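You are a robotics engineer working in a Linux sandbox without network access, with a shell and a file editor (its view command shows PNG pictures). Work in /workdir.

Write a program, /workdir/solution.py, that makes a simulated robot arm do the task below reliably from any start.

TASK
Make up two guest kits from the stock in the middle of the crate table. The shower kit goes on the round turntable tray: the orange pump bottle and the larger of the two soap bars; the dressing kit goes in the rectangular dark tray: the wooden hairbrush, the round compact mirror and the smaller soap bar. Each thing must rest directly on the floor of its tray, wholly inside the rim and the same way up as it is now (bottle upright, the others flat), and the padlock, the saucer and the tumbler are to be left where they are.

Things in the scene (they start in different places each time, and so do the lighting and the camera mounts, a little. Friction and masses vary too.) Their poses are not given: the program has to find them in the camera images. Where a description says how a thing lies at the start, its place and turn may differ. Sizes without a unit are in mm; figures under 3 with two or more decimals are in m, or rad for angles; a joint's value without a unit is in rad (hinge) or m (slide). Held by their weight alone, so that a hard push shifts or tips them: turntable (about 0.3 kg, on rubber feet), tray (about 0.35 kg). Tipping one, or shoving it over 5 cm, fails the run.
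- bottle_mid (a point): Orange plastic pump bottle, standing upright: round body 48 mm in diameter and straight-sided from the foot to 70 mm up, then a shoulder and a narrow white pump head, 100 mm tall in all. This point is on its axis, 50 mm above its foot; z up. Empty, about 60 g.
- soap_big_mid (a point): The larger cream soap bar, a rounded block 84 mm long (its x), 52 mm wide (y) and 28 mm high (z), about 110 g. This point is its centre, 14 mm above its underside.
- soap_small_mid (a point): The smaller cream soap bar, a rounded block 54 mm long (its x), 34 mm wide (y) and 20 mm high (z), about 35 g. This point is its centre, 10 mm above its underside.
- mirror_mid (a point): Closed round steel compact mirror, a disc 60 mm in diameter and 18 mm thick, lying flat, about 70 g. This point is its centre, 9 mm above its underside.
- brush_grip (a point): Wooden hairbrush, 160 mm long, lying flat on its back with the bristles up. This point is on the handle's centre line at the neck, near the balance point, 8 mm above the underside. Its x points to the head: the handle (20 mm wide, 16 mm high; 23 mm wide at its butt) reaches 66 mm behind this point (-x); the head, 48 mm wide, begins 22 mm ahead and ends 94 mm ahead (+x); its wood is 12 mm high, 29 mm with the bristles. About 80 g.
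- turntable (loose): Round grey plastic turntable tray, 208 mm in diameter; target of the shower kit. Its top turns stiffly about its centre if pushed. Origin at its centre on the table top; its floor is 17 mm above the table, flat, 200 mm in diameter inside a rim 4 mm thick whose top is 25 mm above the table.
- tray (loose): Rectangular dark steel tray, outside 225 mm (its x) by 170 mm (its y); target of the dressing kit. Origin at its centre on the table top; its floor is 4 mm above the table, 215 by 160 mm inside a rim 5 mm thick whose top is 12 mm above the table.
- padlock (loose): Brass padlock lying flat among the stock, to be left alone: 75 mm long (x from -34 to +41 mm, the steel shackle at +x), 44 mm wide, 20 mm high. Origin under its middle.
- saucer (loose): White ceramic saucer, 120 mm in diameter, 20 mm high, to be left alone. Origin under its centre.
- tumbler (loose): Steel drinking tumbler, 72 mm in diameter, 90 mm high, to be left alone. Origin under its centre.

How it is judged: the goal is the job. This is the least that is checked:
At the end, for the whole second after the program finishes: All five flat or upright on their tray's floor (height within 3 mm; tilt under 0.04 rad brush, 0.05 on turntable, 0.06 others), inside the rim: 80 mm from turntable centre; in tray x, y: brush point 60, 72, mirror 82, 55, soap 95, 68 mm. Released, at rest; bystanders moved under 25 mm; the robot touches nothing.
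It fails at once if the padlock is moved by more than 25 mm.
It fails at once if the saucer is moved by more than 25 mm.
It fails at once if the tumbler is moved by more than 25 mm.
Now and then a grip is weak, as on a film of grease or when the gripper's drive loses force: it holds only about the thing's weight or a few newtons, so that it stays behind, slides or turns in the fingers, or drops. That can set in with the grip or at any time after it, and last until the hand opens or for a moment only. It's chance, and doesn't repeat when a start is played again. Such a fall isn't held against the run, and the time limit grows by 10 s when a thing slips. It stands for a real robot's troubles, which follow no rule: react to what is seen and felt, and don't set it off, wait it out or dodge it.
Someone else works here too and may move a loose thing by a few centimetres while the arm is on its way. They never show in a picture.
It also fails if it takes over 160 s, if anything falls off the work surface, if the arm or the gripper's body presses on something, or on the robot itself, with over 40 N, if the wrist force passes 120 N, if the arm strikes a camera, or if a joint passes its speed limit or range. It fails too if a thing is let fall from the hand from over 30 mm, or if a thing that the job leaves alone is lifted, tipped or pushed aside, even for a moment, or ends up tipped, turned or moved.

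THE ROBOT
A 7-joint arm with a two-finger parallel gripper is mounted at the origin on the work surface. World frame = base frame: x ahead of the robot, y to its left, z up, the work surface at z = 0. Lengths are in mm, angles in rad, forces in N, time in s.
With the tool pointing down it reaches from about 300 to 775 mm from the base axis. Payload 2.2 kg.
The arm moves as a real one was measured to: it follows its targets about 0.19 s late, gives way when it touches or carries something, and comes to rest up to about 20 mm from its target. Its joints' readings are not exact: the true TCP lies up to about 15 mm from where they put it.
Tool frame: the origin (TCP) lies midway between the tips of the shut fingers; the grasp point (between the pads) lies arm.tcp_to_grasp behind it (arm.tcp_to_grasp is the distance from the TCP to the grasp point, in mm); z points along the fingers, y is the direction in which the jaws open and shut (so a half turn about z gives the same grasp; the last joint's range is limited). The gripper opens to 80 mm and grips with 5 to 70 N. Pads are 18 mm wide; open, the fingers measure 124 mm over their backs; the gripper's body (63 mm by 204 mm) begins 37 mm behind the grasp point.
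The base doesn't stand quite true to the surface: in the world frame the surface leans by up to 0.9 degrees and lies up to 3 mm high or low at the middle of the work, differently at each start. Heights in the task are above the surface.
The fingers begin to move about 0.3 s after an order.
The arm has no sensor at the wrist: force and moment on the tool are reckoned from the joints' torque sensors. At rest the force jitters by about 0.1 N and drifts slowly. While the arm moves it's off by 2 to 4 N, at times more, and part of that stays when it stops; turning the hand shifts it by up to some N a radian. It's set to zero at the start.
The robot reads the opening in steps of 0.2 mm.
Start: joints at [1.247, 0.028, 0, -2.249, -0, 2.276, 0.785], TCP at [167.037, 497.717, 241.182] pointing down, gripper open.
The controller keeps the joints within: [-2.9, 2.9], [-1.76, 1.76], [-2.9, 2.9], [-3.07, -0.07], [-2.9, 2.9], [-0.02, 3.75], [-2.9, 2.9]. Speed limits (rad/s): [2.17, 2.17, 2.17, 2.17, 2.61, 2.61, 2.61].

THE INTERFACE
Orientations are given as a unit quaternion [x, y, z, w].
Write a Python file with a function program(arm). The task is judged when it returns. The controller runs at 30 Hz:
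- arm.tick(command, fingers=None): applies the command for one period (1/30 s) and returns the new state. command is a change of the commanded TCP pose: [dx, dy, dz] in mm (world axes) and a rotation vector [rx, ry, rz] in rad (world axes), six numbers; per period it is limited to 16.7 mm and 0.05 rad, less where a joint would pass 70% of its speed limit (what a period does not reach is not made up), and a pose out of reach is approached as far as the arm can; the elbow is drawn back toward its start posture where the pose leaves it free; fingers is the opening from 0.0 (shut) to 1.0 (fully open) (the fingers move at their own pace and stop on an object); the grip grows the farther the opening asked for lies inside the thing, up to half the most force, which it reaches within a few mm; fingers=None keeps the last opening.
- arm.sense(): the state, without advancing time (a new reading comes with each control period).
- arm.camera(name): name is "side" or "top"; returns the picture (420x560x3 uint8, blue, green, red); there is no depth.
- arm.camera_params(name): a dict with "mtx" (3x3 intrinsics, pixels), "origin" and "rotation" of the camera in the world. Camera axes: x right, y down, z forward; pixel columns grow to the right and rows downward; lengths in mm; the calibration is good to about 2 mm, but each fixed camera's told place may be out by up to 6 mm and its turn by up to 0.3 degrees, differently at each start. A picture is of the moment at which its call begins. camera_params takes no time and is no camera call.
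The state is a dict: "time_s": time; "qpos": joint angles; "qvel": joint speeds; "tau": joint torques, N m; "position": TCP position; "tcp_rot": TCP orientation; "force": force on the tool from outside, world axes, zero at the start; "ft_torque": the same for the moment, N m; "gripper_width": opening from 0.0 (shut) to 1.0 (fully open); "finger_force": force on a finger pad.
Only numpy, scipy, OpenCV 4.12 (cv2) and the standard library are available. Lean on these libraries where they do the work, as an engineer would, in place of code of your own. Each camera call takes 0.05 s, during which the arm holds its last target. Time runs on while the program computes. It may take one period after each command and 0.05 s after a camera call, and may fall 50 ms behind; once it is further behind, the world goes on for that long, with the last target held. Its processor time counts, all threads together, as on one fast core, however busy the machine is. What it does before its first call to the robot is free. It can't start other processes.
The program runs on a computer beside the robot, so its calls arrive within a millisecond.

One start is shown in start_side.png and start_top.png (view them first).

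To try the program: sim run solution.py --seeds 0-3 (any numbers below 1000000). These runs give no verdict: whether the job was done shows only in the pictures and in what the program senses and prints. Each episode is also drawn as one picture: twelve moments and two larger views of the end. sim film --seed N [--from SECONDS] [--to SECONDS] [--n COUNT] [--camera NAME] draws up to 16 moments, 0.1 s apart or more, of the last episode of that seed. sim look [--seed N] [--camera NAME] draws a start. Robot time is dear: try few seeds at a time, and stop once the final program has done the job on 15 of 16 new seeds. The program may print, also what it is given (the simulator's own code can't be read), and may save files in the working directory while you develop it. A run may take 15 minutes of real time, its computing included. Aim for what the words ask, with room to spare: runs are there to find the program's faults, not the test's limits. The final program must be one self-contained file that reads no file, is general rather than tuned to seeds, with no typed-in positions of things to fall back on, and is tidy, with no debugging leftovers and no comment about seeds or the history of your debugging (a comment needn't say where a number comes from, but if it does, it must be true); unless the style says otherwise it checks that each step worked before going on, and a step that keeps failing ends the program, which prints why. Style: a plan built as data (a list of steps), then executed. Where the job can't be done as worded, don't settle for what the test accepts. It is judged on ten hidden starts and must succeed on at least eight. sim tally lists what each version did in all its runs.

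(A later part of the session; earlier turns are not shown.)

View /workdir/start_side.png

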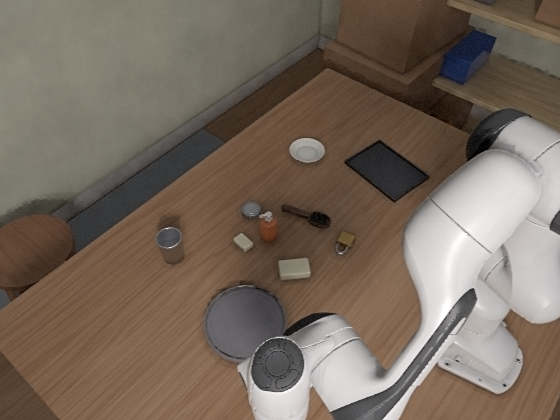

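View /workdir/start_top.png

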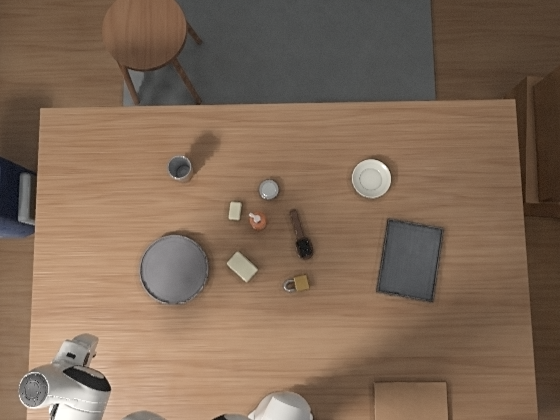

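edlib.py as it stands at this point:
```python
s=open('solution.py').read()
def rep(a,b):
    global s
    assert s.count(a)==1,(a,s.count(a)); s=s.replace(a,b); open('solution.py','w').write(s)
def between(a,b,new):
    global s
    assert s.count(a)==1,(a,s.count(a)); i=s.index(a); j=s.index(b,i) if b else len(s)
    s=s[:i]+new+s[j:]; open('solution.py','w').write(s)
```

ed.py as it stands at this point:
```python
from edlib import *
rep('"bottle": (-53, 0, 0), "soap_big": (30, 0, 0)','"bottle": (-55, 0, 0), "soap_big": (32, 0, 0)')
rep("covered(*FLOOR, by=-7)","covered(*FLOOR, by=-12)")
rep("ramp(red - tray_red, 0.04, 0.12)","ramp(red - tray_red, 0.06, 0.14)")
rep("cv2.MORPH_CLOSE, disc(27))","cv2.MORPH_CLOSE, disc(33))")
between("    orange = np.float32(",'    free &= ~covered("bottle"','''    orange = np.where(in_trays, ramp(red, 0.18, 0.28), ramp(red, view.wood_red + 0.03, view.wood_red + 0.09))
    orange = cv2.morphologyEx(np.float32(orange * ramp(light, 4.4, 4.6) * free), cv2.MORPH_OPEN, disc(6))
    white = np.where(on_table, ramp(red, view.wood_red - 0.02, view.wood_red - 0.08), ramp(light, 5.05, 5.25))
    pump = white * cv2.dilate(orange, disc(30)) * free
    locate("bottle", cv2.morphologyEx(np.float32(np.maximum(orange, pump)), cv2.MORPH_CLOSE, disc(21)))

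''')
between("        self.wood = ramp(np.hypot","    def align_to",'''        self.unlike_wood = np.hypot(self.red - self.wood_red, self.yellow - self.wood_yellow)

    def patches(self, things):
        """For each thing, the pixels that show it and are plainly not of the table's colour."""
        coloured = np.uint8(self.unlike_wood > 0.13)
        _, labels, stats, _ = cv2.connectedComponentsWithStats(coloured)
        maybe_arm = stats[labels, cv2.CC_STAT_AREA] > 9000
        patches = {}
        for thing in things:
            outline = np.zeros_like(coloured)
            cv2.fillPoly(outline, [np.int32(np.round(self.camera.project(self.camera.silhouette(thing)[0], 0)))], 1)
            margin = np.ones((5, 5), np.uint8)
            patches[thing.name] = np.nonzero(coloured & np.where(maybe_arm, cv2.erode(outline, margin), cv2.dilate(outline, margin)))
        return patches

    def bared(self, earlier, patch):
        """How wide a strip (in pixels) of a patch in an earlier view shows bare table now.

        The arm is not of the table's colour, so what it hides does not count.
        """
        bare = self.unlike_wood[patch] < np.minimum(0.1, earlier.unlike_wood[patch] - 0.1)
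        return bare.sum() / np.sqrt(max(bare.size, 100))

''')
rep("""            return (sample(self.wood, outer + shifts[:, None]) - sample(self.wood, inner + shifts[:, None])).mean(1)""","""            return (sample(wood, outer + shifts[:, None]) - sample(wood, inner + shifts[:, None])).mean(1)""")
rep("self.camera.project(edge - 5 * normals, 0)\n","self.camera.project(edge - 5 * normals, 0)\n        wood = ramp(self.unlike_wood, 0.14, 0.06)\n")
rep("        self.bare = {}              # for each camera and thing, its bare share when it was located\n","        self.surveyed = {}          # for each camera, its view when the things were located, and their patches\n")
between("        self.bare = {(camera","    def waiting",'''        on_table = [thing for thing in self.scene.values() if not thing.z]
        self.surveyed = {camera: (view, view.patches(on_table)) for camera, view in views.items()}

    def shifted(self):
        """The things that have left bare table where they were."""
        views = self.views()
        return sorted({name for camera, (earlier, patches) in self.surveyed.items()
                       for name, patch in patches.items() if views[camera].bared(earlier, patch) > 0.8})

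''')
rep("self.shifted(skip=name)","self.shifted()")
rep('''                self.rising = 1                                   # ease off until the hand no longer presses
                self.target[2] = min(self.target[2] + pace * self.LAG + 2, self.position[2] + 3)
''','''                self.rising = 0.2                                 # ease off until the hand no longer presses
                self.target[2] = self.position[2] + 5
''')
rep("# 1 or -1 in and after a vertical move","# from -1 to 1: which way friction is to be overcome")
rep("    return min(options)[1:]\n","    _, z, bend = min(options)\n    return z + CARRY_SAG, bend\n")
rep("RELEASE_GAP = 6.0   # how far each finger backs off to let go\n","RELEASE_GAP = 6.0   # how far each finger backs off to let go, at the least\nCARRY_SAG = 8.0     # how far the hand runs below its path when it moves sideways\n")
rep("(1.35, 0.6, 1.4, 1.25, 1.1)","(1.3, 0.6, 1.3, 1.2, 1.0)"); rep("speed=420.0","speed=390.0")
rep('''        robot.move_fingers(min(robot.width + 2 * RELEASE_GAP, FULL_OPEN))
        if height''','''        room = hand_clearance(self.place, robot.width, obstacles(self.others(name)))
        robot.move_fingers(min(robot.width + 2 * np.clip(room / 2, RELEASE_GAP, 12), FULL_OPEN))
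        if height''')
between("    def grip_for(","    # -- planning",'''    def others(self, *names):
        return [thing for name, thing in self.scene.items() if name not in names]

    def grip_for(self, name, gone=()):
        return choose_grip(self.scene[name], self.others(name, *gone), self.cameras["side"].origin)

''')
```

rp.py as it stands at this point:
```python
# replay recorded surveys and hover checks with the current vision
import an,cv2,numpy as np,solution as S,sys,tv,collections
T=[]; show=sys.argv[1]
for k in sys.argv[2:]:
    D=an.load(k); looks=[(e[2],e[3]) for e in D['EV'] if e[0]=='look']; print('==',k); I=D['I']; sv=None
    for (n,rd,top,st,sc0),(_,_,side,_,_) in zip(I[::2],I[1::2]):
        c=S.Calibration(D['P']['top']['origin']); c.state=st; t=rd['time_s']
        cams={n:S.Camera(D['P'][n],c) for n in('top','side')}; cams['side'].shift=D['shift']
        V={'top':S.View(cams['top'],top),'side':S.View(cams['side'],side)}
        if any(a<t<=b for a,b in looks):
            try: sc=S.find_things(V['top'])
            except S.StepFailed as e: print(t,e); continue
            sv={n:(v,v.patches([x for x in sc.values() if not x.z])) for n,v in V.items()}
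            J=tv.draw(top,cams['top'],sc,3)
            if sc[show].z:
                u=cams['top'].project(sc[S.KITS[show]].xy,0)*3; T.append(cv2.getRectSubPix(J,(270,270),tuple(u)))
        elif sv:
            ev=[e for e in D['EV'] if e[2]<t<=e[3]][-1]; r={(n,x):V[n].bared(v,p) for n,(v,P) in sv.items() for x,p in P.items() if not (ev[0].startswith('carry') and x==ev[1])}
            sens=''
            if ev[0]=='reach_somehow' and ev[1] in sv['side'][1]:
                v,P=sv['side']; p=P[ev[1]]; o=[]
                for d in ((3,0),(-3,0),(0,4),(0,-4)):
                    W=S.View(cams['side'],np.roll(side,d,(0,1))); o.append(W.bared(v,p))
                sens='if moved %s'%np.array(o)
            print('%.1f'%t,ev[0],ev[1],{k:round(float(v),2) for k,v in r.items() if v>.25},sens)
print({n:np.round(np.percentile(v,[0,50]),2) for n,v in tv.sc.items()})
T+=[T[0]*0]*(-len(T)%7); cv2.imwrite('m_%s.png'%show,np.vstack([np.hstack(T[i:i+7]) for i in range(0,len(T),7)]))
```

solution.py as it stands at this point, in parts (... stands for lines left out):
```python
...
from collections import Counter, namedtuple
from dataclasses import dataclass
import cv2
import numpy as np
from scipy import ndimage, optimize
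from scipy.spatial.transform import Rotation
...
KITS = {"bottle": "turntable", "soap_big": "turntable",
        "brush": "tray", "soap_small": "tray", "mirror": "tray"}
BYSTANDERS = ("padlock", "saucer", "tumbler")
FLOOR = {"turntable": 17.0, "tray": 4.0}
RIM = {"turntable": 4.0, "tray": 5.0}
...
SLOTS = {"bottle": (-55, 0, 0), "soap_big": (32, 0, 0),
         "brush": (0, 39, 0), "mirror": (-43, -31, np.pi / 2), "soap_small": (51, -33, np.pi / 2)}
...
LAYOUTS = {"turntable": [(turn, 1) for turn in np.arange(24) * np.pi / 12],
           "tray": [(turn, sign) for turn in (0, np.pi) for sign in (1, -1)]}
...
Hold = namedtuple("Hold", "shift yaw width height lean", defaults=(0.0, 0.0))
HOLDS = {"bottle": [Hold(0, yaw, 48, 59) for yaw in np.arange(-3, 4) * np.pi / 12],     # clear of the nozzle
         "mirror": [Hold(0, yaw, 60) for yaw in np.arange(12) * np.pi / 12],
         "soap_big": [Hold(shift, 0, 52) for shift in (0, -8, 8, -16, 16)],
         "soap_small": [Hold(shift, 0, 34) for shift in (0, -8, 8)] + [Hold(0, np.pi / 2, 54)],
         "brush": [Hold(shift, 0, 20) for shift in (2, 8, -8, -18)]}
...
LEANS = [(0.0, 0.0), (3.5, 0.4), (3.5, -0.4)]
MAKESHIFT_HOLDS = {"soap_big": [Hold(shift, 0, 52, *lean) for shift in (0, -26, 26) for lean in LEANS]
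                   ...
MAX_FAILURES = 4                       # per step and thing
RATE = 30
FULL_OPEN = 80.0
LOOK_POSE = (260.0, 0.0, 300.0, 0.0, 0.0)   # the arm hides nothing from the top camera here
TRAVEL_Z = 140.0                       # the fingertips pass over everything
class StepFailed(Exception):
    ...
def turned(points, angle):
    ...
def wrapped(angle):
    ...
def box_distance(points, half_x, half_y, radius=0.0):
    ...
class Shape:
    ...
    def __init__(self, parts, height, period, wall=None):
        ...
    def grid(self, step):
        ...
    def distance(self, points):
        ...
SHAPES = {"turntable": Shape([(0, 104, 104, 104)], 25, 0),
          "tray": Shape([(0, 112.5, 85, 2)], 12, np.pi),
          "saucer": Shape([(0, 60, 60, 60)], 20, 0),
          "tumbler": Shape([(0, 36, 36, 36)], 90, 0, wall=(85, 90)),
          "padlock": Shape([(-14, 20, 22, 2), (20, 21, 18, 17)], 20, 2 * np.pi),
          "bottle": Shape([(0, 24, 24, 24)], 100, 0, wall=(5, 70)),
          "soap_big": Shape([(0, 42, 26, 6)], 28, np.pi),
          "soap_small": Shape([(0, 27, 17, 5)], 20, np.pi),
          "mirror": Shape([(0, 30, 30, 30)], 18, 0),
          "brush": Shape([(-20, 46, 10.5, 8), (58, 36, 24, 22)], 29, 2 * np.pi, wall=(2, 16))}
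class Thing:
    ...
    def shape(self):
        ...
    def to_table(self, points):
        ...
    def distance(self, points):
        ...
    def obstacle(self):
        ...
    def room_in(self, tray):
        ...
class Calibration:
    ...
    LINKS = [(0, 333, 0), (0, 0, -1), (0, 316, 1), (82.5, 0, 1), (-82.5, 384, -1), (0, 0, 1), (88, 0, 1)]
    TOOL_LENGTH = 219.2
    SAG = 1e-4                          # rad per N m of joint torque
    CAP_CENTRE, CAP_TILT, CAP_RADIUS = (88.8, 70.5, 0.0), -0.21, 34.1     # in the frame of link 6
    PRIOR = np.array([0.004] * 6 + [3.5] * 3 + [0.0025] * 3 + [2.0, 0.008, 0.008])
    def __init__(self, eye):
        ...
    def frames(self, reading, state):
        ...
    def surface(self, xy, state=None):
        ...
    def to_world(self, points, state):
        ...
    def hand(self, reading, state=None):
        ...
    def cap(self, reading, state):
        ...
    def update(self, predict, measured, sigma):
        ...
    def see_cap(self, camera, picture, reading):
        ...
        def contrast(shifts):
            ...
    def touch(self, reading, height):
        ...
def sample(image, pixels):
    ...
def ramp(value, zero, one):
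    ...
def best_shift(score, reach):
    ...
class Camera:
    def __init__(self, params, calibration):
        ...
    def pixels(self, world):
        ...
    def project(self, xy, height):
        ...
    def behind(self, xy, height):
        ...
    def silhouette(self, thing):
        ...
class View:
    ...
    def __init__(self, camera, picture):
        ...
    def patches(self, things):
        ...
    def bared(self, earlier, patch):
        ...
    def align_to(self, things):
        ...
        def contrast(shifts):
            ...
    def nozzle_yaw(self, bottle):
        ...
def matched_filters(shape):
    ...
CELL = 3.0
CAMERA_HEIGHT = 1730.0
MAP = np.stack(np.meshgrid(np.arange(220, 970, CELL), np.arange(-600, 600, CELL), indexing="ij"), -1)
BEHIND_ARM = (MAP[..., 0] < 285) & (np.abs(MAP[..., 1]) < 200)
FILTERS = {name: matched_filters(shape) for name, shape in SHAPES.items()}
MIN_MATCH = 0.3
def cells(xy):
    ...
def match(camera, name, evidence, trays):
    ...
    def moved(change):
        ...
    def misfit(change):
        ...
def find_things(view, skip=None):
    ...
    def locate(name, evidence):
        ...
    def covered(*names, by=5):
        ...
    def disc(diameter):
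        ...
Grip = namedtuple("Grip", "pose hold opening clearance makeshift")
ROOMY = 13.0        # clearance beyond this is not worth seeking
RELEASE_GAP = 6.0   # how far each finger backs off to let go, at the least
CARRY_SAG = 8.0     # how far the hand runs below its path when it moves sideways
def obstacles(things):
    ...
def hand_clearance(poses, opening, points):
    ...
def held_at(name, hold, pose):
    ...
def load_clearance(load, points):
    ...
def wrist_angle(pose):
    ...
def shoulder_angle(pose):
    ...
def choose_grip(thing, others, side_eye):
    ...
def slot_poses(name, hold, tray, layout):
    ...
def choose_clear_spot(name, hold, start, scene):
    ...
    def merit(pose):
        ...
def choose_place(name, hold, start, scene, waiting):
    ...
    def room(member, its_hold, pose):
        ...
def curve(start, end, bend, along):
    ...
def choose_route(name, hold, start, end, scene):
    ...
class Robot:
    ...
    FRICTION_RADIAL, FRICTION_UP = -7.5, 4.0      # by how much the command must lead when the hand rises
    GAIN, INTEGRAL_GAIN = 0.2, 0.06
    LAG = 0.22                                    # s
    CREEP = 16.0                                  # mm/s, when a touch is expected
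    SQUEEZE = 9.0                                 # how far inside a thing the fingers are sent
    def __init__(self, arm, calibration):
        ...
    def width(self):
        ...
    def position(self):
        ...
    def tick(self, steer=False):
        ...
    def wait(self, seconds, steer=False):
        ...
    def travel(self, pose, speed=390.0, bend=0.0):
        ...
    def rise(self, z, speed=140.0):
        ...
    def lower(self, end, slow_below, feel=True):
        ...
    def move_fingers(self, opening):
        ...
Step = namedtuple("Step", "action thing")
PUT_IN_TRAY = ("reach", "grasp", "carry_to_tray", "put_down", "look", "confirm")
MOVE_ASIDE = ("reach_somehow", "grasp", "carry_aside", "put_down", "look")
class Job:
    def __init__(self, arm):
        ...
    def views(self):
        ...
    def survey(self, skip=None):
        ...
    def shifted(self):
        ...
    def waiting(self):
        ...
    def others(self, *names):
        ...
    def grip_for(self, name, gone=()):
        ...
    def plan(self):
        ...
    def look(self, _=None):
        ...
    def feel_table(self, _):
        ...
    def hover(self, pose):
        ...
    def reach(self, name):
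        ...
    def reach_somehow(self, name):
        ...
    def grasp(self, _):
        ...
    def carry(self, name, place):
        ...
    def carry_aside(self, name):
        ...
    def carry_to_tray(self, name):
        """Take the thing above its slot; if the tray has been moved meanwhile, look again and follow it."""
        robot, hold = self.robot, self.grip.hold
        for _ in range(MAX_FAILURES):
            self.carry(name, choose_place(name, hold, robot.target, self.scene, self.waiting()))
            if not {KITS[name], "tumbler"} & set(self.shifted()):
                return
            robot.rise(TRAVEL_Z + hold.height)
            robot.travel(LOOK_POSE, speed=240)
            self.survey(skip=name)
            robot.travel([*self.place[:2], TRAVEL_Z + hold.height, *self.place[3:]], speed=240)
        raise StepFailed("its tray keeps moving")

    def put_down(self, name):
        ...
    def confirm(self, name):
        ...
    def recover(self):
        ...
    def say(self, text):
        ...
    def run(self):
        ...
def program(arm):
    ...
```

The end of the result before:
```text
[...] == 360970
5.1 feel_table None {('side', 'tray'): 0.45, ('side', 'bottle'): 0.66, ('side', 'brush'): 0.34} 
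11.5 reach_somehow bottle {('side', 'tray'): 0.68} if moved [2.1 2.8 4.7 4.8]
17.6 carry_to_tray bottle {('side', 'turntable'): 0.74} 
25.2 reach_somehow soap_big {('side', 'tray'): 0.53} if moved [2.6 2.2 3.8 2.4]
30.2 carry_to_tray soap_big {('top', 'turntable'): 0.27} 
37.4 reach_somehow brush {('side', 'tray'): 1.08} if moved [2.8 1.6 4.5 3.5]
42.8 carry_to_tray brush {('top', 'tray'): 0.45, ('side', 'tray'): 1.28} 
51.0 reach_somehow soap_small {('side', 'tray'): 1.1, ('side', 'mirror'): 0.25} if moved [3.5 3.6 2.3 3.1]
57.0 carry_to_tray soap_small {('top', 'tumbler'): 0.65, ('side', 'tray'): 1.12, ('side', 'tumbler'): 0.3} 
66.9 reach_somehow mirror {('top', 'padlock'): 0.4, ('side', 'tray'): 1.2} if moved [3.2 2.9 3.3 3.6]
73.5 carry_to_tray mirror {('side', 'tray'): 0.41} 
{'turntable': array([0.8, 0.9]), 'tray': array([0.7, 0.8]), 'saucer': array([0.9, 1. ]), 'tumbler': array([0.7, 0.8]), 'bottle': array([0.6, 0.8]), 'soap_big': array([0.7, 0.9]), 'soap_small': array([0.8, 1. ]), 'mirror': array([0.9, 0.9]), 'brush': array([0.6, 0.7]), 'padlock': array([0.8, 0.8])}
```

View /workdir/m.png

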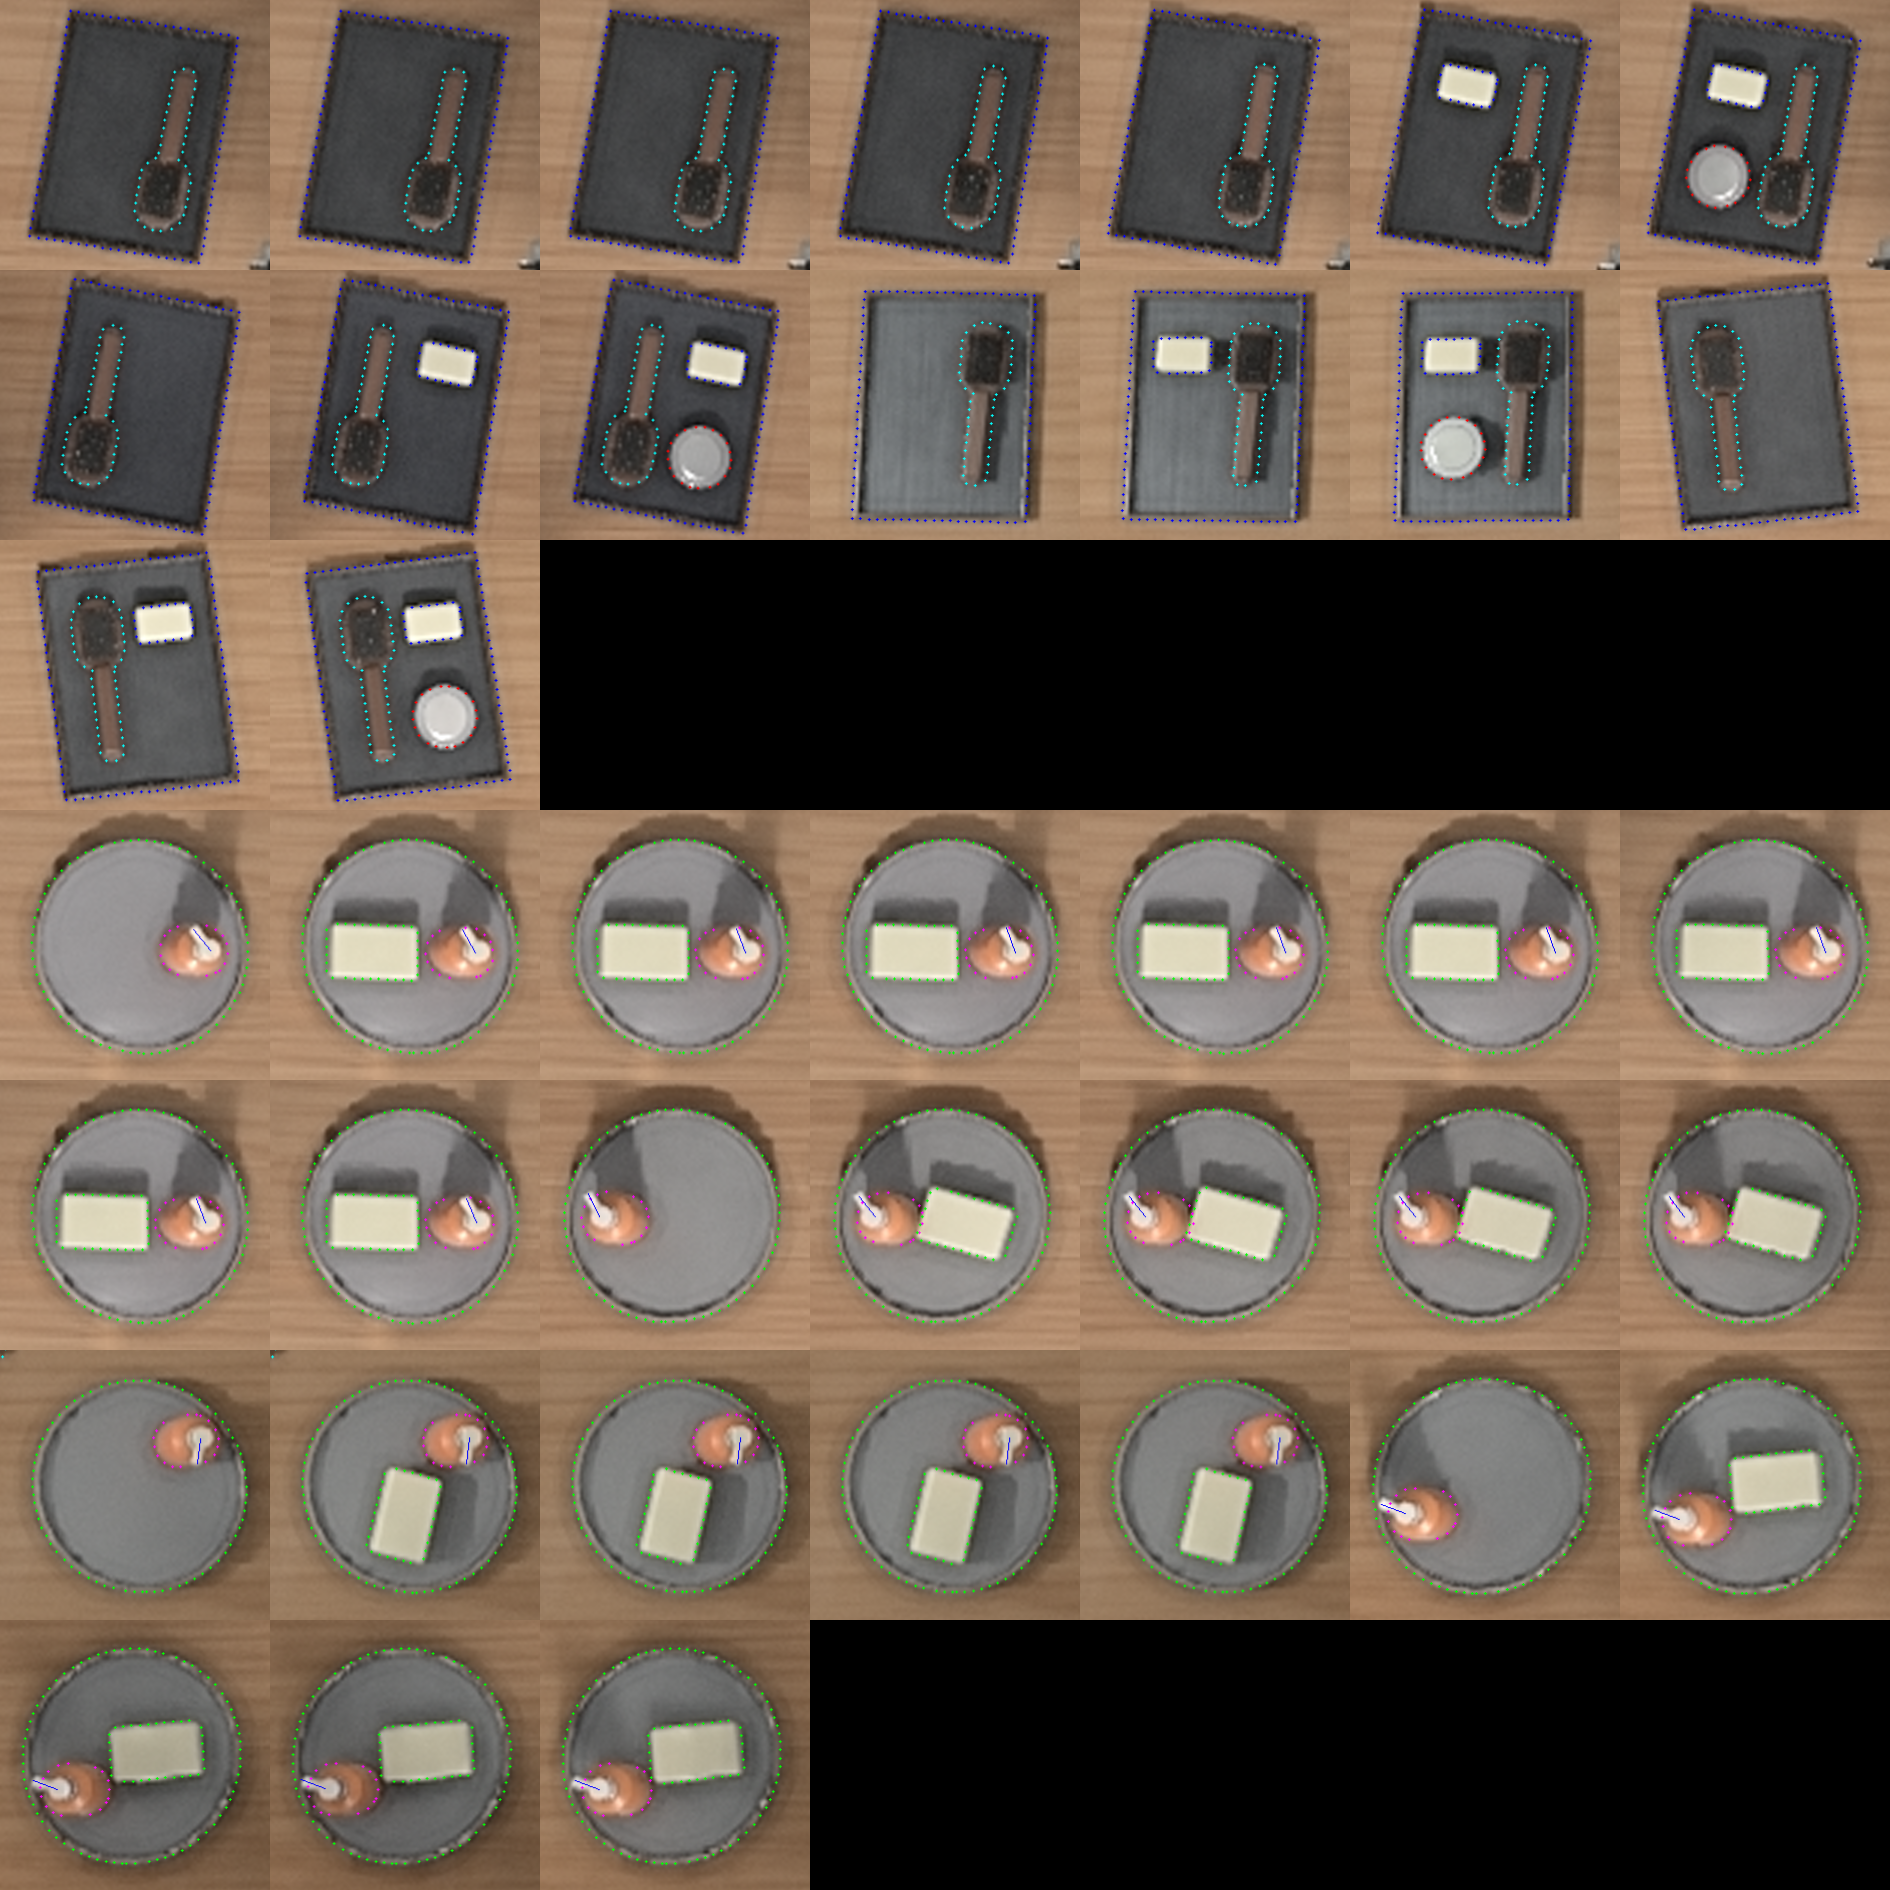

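```bash
cd /workdir; cat > ed.py <<'E'
from edlib import *
between("    def bared(","    def align_to",'''    def bared(self, earlier, patches):
        """For each patch of an earlier view, how wide a strip of it (in pixels) shows bare table now.

        The arm is not of the table's colour, so what it hides does not count; nor do single rows of pixels.
        """
        bare = np.uint8(self.unlike_wood < np.minimum(0.1, earlier.unlike_wood - 0.08))
        bare = cv2.erode(bare, np.ones((2, 2), np.uint8))
        return {name: bare[patch].sum() / np.sqrt(max(len(patch[0]), 100)) for name, patch in patches.items()}

''')
rep("for name, patch in patches.items() if views[camera].bared(earlier, patch) > 0.8})","for name, strip in views[camera].bared(earlier, patches).items() if strip > 0.8})")
E
python3 ed.py; sed -i 's/V\[n\].bared(v,p)/V[n].bared(v,{x:p})[x]/; s/W.bared(v,p)/W.bared(v,{0:p})[0]/; s/((3,0),(-3,0),(0,4),(0,-4))/((4,0),(-4,0),(0,5),(0,-5))/' rp.py;  python3 rp.py brush 341467 349831 364693 360970 | grep -v '{} $'
```

```text
== 341467
6.1 feel_table None {('top', 'bottle'): 5.23, ('side', 'bottle'): 2.74} 
18.6 reach_somehow bottle {} if moved [1.7 1.  4.6 4.1]
35.3 reach_somehow soap_big {} if moved [2.1 1.7 3.6 3.9]
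52.6 reach_somehow brush {} if moved [0.5 1.3 1.5 1.6]
106.9 reach_somehow soap_small {} if moved [2.  2.1 4.2 4.6]
122.0 reach_somehow mirror {('side', 'turntable'): 0.38} if moved [3.  2.2 3.  3. ]
== 349831
12.7 reach_somehow bottle {('side', 'bottle'): 2.15} if moved [0.6 5.  2.4 7.7]
19.9 carry_to_tray bottle {('side', 'saucer'): 0.89} 
27.6 reach_somehow soap_big {} if moved [2.  0.8 3.5 4.3]
45.4 reach_somehow brush {} if moved [0.1 0.  1.1 0.6]
61.1 reach_somehow soap_small {} if moved [2.1 1.9 3.  2.6]
78.7 reach_somehow mirror {} if moved [2.3 1.7 2.1 3.1]
== 364693
12.4 reach_somehow bottle {('top', 'padlock'): 0.35} if moved [0.9 1.1 4.6 3.4]
26.8 reach_somehow soap_big {} if moved [0.4 2.8 2.  1.9]
41.9 reach_somehow brush {} if moved [1.7 0.2 1.1 0.4]
58.9 reach_somehow soap_small {} if moved [2.5 2.8 3.  2. ]
77.2 reach_somehow mirror {} if moved [2.5 1.7 3.3 2.9]
== 360970
11.5 reach_somehow bottle {} if moved [1.5 1.7 4.4 3.9]
25.2 reach_somehow soap_big {} if moved [1.7 1.  3.  0.9]
37.4 reach_somehow brush {} if moved [0.9 0.4 2.8 2.4]
51.0 reach_somehow soap_small {} if moved [3.1 3.3 1.3 2.8]
66.9 reach_somehow mirror {} if moved [3.2 1.9 2.3 3.2]
{'turntable': array([0.8, 0.9]), 'tray': array([0.7, 0.8]), 'saucer': array([0.9, 1. ]), 'tumbler': array([0.7, 0.8]), 'bottle': array([0.6, 0.8]), 'soap_big': array([0.7, 0.9]), 'soap_small': array([0.8, 1. ]), 'mirror': array([0.9, 0.9]), 'brush': array([0.6, 0.7]), 'padlock': array([0.8, 0.8])}
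```

```bash
cd /workdir; cat > ed.py <<'E'
from edlib import *
rep("""        self.unlike_wood = np.hypot(self.red - self.wood_red, self.yellow - self.wood_yellow)
""","""        darkness = np.median(sample(self.light, spots)[coloured]) - self.light
        self.unlike_wood = (np.hypot(self.red - self.wood_red, self.yellow - self.wood_yellow)
                            + 0.15 * ramp(darkness, 0.6, 1.0))         # darker than any shadow
""")
rep("def shifted(self):","def shifted(self, least=0.7):")
rep("if strip > 0.8})","if strip > least})")
rep("set(self.shifted())","set(self.shifted(least=1.5))")
E
python3 ed.py; python3 rp.py brush 341467 349831 364693 360970 | grep -E "brush|\{\("
```

```text
6.1 feel_table None {('top', 'bottle'): 5.23, ('side', 'bottle'): 2.74} 
24.9 carry_to_tray bottle {('side', 'brush'): 0.31} 
52.6 reach_somehow brush {} if moved [1.9 1.1 2.3 0.8]
60.0 carry_to_tray brush {} 
72.9 reach_somehow brush {} 
82.7 reach_somehow brush {} 
92.2 reach_somehow brush {} 
97.2 carry_to_tray brush {} 
122.0 reach_somehow mirror {('side', 'turntable'): 0.38} if moved [2.9 1.3 3.1 2.8]
12.7 reach_somehow bottle {('side', 'bottle'): 2.15} if moved [0.6 5.  2.5 7.9]
19.9 carry_to_tray bottle {('side', 'saucer'): 1.14} 
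45.4 reach_somehow brush {} if moved [0.4 0.1 2.4 1.5]
52.6 carry_to_tray brush {} 
12.4 reach_somehow bottle {('top', 'padlock'): 0.34} if moved [0.9 1.1 4.6 3.2]
41.9 reach_somehow brush {} if moved [2.5 0.6 1.9 0.9]
49.4 carry_to_tray brush {} 
37.4 reach_somehow brush {} if moved [0.8 0.4 2.9 3.1]
42.8 carry_to_tray brush {} 
{'turntable': array([0.8, 0.9]), 'tray': array([0.7, 0.8]), 'saucer': array([0.9, 1. ]), 'tumbler': array([0.7, 0.8]), 'bottle': array([0.6, 0.8]), 'soap_big': array([0.7, 0.9]), 'soap_small': array([0.8, 1. ]), 'mirror': array([0.9, 0.9]), 'brush': array([0.6, 0.7]), 'padlock': array([0.8, 0.8])}
```

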